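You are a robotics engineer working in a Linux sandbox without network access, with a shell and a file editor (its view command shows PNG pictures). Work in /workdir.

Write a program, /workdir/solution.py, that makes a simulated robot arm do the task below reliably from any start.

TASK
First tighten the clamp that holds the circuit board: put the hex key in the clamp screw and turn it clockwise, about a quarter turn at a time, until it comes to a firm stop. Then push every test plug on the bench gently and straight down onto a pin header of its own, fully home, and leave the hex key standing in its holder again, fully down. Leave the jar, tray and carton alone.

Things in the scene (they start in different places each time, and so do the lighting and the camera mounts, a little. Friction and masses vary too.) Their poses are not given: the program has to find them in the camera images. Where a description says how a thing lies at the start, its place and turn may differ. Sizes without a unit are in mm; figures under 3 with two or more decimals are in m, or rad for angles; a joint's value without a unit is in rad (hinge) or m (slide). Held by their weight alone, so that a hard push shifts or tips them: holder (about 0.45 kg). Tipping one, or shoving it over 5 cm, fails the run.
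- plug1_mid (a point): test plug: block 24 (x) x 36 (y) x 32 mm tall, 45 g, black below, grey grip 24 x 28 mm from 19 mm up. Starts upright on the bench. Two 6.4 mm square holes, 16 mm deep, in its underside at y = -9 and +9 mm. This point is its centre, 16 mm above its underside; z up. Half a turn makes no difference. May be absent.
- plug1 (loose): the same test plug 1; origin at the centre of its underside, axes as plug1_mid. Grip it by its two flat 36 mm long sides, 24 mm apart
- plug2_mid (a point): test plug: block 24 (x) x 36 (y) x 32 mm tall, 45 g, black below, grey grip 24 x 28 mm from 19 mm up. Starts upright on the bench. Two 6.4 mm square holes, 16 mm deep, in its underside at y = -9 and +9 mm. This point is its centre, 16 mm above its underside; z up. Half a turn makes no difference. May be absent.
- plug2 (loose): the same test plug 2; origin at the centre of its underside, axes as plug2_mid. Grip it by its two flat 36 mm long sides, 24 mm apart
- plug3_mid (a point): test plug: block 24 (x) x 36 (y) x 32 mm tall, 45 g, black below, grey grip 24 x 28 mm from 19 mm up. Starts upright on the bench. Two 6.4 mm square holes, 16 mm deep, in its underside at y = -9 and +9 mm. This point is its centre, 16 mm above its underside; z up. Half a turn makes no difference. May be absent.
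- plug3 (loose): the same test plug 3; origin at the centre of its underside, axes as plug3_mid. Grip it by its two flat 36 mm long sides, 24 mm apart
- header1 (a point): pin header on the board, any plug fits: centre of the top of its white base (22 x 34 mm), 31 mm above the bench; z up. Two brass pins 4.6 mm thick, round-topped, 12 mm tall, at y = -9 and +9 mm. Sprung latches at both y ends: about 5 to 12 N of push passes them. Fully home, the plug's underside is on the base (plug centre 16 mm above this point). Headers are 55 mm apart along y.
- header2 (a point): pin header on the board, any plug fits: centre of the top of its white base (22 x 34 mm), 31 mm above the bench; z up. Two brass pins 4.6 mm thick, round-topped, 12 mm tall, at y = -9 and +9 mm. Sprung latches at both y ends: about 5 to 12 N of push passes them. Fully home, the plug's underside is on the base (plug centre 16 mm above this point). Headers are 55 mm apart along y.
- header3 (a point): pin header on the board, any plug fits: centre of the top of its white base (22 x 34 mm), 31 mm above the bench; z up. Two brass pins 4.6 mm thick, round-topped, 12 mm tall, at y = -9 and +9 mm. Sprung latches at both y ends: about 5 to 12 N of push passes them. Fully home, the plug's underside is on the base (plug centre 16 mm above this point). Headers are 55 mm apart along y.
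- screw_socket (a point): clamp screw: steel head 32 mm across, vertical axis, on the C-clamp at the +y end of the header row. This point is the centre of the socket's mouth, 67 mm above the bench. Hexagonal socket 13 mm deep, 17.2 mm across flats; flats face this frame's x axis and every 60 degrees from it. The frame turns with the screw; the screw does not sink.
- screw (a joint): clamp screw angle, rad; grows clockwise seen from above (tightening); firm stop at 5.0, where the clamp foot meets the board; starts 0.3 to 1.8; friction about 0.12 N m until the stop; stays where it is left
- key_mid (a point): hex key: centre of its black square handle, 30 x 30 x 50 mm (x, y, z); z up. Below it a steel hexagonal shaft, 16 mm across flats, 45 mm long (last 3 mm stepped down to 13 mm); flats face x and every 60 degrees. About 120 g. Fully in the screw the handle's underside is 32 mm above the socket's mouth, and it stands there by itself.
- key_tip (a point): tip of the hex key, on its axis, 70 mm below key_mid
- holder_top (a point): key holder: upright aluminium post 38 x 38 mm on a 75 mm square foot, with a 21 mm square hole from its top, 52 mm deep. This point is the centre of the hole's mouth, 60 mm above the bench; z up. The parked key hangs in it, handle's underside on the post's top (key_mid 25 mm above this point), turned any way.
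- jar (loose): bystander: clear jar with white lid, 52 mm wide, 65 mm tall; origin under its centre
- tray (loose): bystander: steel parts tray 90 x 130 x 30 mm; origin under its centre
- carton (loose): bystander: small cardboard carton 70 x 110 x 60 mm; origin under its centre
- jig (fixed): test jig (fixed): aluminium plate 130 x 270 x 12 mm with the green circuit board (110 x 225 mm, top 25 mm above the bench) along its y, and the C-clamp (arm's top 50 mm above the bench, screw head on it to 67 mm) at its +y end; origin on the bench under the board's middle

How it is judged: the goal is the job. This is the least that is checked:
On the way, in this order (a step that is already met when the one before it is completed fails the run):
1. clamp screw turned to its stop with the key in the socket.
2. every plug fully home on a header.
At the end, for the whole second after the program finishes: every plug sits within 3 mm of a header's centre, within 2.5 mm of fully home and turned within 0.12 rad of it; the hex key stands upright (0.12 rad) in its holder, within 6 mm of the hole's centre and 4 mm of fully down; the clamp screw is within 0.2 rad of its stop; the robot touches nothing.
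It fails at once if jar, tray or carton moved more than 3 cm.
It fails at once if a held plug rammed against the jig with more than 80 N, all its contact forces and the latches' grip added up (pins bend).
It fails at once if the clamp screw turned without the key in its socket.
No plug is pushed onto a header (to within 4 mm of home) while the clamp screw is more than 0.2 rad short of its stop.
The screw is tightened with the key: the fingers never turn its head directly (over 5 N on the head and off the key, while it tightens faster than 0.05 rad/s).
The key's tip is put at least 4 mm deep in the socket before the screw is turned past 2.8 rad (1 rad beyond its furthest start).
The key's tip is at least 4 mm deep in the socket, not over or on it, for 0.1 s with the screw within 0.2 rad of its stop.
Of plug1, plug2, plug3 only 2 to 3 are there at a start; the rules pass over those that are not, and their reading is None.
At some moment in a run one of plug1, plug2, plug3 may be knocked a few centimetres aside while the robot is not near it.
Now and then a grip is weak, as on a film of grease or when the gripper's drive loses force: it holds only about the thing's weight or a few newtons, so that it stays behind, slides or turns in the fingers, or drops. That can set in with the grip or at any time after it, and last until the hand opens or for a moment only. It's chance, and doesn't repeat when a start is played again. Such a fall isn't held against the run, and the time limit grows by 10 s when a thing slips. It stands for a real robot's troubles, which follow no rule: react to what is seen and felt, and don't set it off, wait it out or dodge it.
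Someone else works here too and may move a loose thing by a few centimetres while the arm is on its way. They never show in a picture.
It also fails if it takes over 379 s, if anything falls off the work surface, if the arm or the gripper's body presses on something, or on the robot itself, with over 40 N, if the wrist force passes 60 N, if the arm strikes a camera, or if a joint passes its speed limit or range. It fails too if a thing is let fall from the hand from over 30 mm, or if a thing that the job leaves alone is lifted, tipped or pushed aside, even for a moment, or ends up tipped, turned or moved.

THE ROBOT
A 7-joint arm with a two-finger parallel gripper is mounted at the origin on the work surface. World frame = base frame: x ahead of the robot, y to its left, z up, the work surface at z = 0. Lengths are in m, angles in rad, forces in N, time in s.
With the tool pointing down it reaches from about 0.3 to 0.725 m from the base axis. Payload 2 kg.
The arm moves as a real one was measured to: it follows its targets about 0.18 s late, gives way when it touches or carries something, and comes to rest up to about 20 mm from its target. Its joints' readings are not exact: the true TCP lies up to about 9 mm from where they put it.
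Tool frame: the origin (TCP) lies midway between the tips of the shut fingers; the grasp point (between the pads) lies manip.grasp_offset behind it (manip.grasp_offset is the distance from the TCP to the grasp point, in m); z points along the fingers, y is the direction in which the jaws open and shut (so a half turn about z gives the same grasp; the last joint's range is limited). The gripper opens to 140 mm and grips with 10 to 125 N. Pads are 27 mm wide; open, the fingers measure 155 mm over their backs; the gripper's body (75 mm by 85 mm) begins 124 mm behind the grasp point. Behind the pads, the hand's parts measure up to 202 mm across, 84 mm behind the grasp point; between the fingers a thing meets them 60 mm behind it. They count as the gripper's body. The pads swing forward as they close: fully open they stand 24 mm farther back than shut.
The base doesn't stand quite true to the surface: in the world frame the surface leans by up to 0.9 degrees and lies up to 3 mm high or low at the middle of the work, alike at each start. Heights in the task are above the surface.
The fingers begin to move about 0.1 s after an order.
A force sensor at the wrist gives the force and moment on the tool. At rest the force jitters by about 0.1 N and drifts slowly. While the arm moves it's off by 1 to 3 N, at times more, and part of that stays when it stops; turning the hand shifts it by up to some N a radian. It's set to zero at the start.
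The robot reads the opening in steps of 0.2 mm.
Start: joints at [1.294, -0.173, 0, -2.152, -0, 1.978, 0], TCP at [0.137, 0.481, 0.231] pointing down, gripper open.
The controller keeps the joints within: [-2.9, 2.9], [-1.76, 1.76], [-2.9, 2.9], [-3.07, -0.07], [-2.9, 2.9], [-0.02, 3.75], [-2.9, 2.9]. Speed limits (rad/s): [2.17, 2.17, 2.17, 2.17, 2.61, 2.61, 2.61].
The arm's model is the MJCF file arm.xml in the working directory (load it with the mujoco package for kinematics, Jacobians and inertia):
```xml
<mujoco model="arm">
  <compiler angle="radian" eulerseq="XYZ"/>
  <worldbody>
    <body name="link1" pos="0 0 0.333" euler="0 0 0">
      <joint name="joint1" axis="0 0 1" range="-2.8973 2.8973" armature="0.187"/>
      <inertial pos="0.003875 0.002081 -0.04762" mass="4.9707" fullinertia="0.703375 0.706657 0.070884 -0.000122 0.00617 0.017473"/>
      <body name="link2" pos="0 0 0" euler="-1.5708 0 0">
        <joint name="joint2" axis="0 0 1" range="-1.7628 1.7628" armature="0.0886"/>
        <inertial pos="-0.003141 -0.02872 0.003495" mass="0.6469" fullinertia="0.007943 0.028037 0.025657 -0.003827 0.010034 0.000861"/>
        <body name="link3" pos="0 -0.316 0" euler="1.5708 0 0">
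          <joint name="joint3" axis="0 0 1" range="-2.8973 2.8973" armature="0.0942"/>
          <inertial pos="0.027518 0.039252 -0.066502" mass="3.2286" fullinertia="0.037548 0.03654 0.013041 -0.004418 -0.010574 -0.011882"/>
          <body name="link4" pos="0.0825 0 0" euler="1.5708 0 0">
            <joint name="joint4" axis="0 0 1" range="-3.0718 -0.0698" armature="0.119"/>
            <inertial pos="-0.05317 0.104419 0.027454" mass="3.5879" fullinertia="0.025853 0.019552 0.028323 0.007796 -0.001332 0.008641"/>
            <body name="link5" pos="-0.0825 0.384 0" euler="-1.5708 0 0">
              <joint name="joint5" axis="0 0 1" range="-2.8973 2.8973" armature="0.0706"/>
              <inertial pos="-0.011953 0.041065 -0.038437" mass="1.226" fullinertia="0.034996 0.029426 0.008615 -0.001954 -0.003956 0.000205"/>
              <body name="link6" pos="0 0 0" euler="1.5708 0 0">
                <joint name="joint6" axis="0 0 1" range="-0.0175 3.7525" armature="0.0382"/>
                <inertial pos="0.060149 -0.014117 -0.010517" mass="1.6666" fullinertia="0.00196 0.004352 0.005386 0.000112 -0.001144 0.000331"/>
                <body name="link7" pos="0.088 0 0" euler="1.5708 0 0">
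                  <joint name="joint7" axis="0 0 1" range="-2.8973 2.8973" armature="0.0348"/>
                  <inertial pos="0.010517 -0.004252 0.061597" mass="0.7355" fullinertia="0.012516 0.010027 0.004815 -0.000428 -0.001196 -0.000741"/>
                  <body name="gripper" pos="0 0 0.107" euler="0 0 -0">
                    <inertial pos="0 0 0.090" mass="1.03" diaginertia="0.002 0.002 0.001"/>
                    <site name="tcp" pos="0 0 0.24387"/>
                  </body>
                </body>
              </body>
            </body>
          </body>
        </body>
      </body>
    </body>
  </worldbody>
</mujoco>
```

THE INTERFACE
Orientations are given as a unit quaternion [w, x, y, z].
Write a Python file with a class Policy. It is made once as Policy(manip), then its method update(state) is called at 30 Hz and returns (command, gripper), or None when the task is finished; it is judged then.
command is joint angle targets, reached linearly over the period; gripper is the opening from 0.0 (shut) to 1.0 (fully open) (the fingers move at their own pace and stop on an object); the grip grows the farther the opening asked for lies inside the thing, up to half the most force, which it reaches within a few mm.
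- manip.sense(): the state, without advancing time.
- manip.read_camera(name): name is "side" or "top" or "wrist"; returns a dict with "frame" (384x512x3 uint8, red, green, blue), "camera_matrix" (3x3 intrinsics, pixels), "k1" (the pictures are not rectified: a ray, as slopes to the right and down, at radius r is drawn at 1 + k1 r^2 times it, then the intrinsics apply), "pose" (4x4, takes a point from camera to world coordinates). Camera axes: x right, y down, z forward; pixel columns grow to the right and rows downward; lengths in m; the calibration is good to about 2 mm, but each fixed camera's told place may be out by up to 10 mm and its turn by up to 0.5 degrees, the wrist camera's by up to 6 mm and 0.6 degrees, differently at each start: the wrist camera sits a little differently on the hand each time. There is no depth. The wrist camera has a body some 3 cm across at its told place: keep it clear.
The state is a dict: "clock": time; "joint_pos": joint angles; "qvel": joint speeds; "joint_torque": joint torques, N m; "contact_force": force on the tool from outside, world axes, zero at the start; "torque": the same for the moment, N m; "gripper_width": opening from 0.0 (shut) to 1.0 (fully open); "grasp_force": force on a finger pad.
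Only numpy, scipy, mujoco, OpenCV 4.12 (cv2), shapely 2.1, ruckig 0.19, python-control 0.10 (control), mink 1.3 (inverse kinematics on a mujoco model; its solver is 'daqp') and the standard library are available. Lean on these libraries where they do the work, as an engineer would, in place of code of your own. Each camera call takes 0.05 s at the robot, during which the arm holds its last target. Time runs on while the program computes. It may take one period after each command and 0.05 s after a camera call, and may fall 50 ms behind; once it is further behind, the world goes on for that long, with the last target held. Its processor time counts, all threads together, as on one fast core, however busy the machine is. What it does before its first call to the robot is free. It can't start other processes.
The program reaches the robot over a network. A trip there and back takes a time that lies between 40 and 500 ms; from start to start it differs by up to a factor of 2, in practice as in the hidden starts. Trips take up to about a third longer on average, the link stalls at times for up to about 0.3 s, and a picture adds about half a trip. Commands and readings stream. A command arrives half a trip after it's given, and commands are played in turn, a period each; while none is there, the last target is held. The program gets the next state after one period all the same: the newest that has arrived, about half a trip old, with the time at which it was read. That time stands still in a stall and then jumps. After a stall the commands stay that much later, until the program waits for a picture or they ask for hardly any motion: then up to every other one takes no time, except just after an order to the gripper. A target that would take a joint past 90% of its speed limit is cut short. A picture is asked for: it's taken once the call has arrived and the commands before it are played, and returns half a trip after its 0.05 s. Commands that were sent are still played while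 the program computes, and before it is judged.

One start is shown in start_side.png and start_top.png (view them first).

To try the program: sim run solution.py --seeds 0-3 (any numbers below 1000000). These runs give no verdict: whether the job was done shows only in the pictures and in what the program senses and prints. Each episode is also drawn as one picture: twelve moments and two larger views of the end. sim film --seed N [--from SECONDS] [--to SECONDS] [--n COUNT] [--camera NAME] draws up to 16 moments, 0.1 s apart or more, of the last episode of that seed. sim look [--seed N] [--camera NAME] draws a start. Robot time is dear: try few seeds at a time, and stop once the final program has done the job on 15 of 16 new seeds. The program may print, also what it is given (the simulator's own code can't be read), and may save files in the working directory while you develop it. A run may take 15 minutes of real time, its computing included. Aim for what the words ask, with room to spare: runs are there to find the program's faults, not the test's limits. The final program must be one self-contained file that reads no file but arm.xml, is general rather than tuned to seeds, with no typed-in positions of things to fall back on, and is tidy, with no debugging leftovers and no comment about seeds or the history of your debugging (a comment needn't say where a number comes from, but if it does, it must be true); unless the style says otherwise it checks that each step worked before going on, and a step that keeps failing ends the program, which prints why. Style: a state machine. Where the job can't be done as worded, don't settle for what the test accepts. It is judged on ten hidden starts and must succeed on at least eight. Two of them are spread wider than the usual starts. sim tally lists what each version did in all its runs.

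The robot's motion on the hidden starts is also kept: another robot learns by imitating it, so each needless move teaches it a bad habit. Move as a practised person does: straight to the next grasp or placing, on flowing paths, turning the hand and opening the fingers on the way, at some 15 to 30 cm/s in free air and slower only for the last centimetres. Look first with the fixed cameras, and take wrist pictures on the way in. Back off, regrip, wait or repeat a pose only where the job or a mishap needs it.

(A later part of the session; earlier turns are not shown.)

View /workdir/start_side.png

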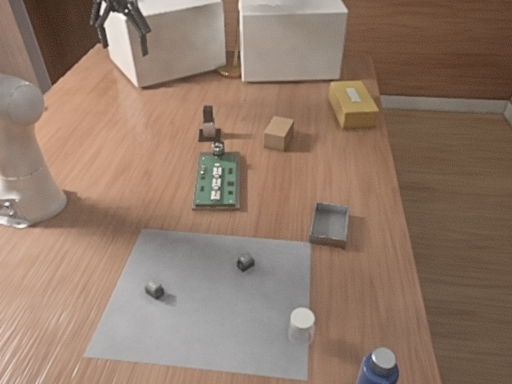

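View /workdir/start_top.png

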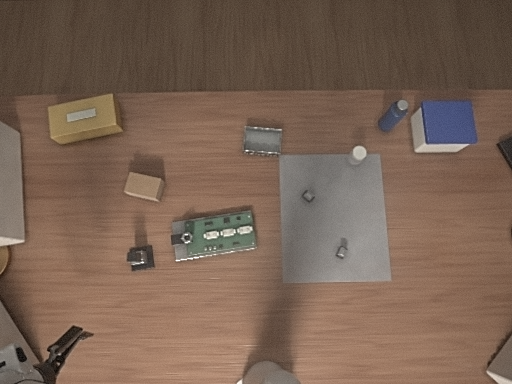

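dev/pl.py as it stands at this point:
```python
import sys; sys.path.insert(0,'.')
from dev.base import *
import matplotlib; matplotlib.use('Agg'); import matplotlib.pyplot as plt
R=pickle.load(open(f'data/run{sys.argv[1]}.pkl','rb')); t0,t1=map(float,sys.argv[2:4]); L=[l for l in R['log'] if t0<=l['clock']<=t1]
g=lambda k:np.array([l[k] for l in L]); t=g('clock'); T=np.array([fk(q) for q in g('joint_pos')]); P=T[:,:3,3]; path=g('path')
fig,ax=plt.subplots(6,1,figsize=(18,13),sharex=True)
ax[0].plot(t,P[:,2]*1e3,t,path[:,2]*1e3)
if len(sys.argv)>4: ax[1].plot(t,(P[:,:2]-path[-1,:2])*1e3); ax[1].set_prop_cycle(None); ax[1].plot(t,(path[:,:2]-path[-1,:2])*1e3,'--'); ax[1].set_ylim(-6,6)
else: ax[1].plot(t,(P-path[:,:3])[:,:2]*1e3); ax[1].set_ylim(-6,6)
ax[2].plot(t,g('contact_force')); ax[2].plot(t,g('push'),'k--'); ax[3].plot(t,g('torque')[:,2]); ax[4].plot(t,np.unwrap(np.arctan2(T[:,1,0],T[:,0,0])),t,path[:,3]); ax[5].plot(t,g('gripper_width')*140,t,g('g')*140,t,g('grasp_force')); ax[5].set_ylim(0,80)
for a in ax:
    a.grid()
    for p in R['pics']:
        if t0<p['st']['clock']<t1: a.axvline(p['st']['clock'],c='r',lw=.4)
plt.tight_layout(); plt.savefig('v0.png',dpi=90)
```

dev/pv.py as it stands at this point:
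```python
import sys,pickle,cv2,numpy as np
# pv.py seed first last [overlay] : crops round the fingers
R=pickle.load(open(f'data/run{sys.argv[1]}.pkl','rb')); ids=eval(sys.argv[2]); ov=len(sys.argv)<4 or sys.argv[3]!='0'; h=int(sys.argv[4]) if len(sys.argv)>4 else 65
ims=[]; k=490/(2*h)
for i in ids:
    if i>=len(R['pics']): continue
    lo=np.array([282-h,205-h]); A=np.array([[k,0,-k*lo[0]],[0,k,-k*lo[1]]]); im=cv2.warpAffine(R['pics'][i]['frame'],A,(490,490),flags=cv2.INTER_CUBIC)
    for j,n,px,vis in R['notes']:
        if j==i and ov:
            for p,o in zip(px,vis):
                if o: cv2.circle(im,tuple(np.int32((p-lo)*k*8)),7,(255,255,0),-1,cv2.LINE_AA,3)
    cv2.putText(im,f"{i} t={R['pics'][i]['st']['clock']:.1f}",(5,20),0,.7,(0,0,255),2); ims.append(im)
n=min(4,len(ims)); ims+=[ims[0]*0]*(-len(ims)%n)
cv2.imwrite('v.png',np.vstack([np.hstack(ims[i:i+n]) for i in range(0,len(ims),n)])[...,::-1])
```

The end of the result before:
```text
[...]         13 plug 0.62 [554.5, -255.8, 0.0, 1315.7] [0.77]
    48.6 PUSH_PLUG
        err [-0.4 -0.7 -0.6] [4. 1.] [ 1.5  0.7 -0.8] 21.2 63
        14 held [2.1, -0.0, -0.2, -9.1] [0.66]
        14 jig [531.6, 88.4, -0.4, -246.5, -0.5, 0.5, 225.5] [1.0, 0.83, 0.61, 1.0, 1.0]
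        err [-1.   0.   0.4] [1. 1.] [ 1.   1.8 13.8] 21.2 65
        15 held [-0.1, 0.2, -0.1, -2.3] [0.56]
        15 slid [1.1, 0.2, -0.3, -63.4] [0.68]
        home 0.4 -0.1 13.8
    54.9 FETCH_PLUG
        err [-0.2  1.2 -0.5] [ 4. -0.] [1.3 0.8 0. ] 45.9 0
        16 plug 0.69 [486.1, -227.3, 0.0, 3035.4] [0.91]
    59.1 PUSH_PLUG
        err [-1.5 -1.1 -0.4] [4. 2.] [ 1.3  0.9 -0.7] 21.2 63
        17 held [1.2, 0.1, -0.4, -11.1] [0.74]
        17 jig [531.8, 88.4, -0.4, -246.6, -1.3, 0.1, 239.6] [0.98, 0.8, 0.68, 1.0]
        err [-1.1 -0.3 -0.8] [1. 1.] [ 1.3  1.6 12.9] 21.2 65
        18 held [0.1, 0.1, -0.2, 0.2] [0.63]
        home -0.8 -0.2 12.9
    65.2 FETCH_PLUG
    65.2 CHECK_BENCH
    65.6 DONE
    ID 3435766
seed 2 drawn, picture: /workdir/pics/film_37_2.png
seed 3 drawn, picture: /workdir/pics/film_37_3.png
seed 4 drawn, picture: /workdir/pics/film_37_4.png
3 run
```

View /workdir/pics/film_37_4.png

```bash
cd /workdir; python dev/pl.py 3 38 52; python dev/pv.py 3 '[4,9,11,12,13,14,15,16]' 1 55; cp v.png v1.png; python dev/pv.py 2 '[11,12,13,14]' 1 55; python -c "
import cv2,numpy as np; cv2.imwrite('v.png',np.vstack([cv2.imread('v1.png'),cv2.imread('v.png')]))"
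```

View /workdir/v.png

View /workdir/v0.png

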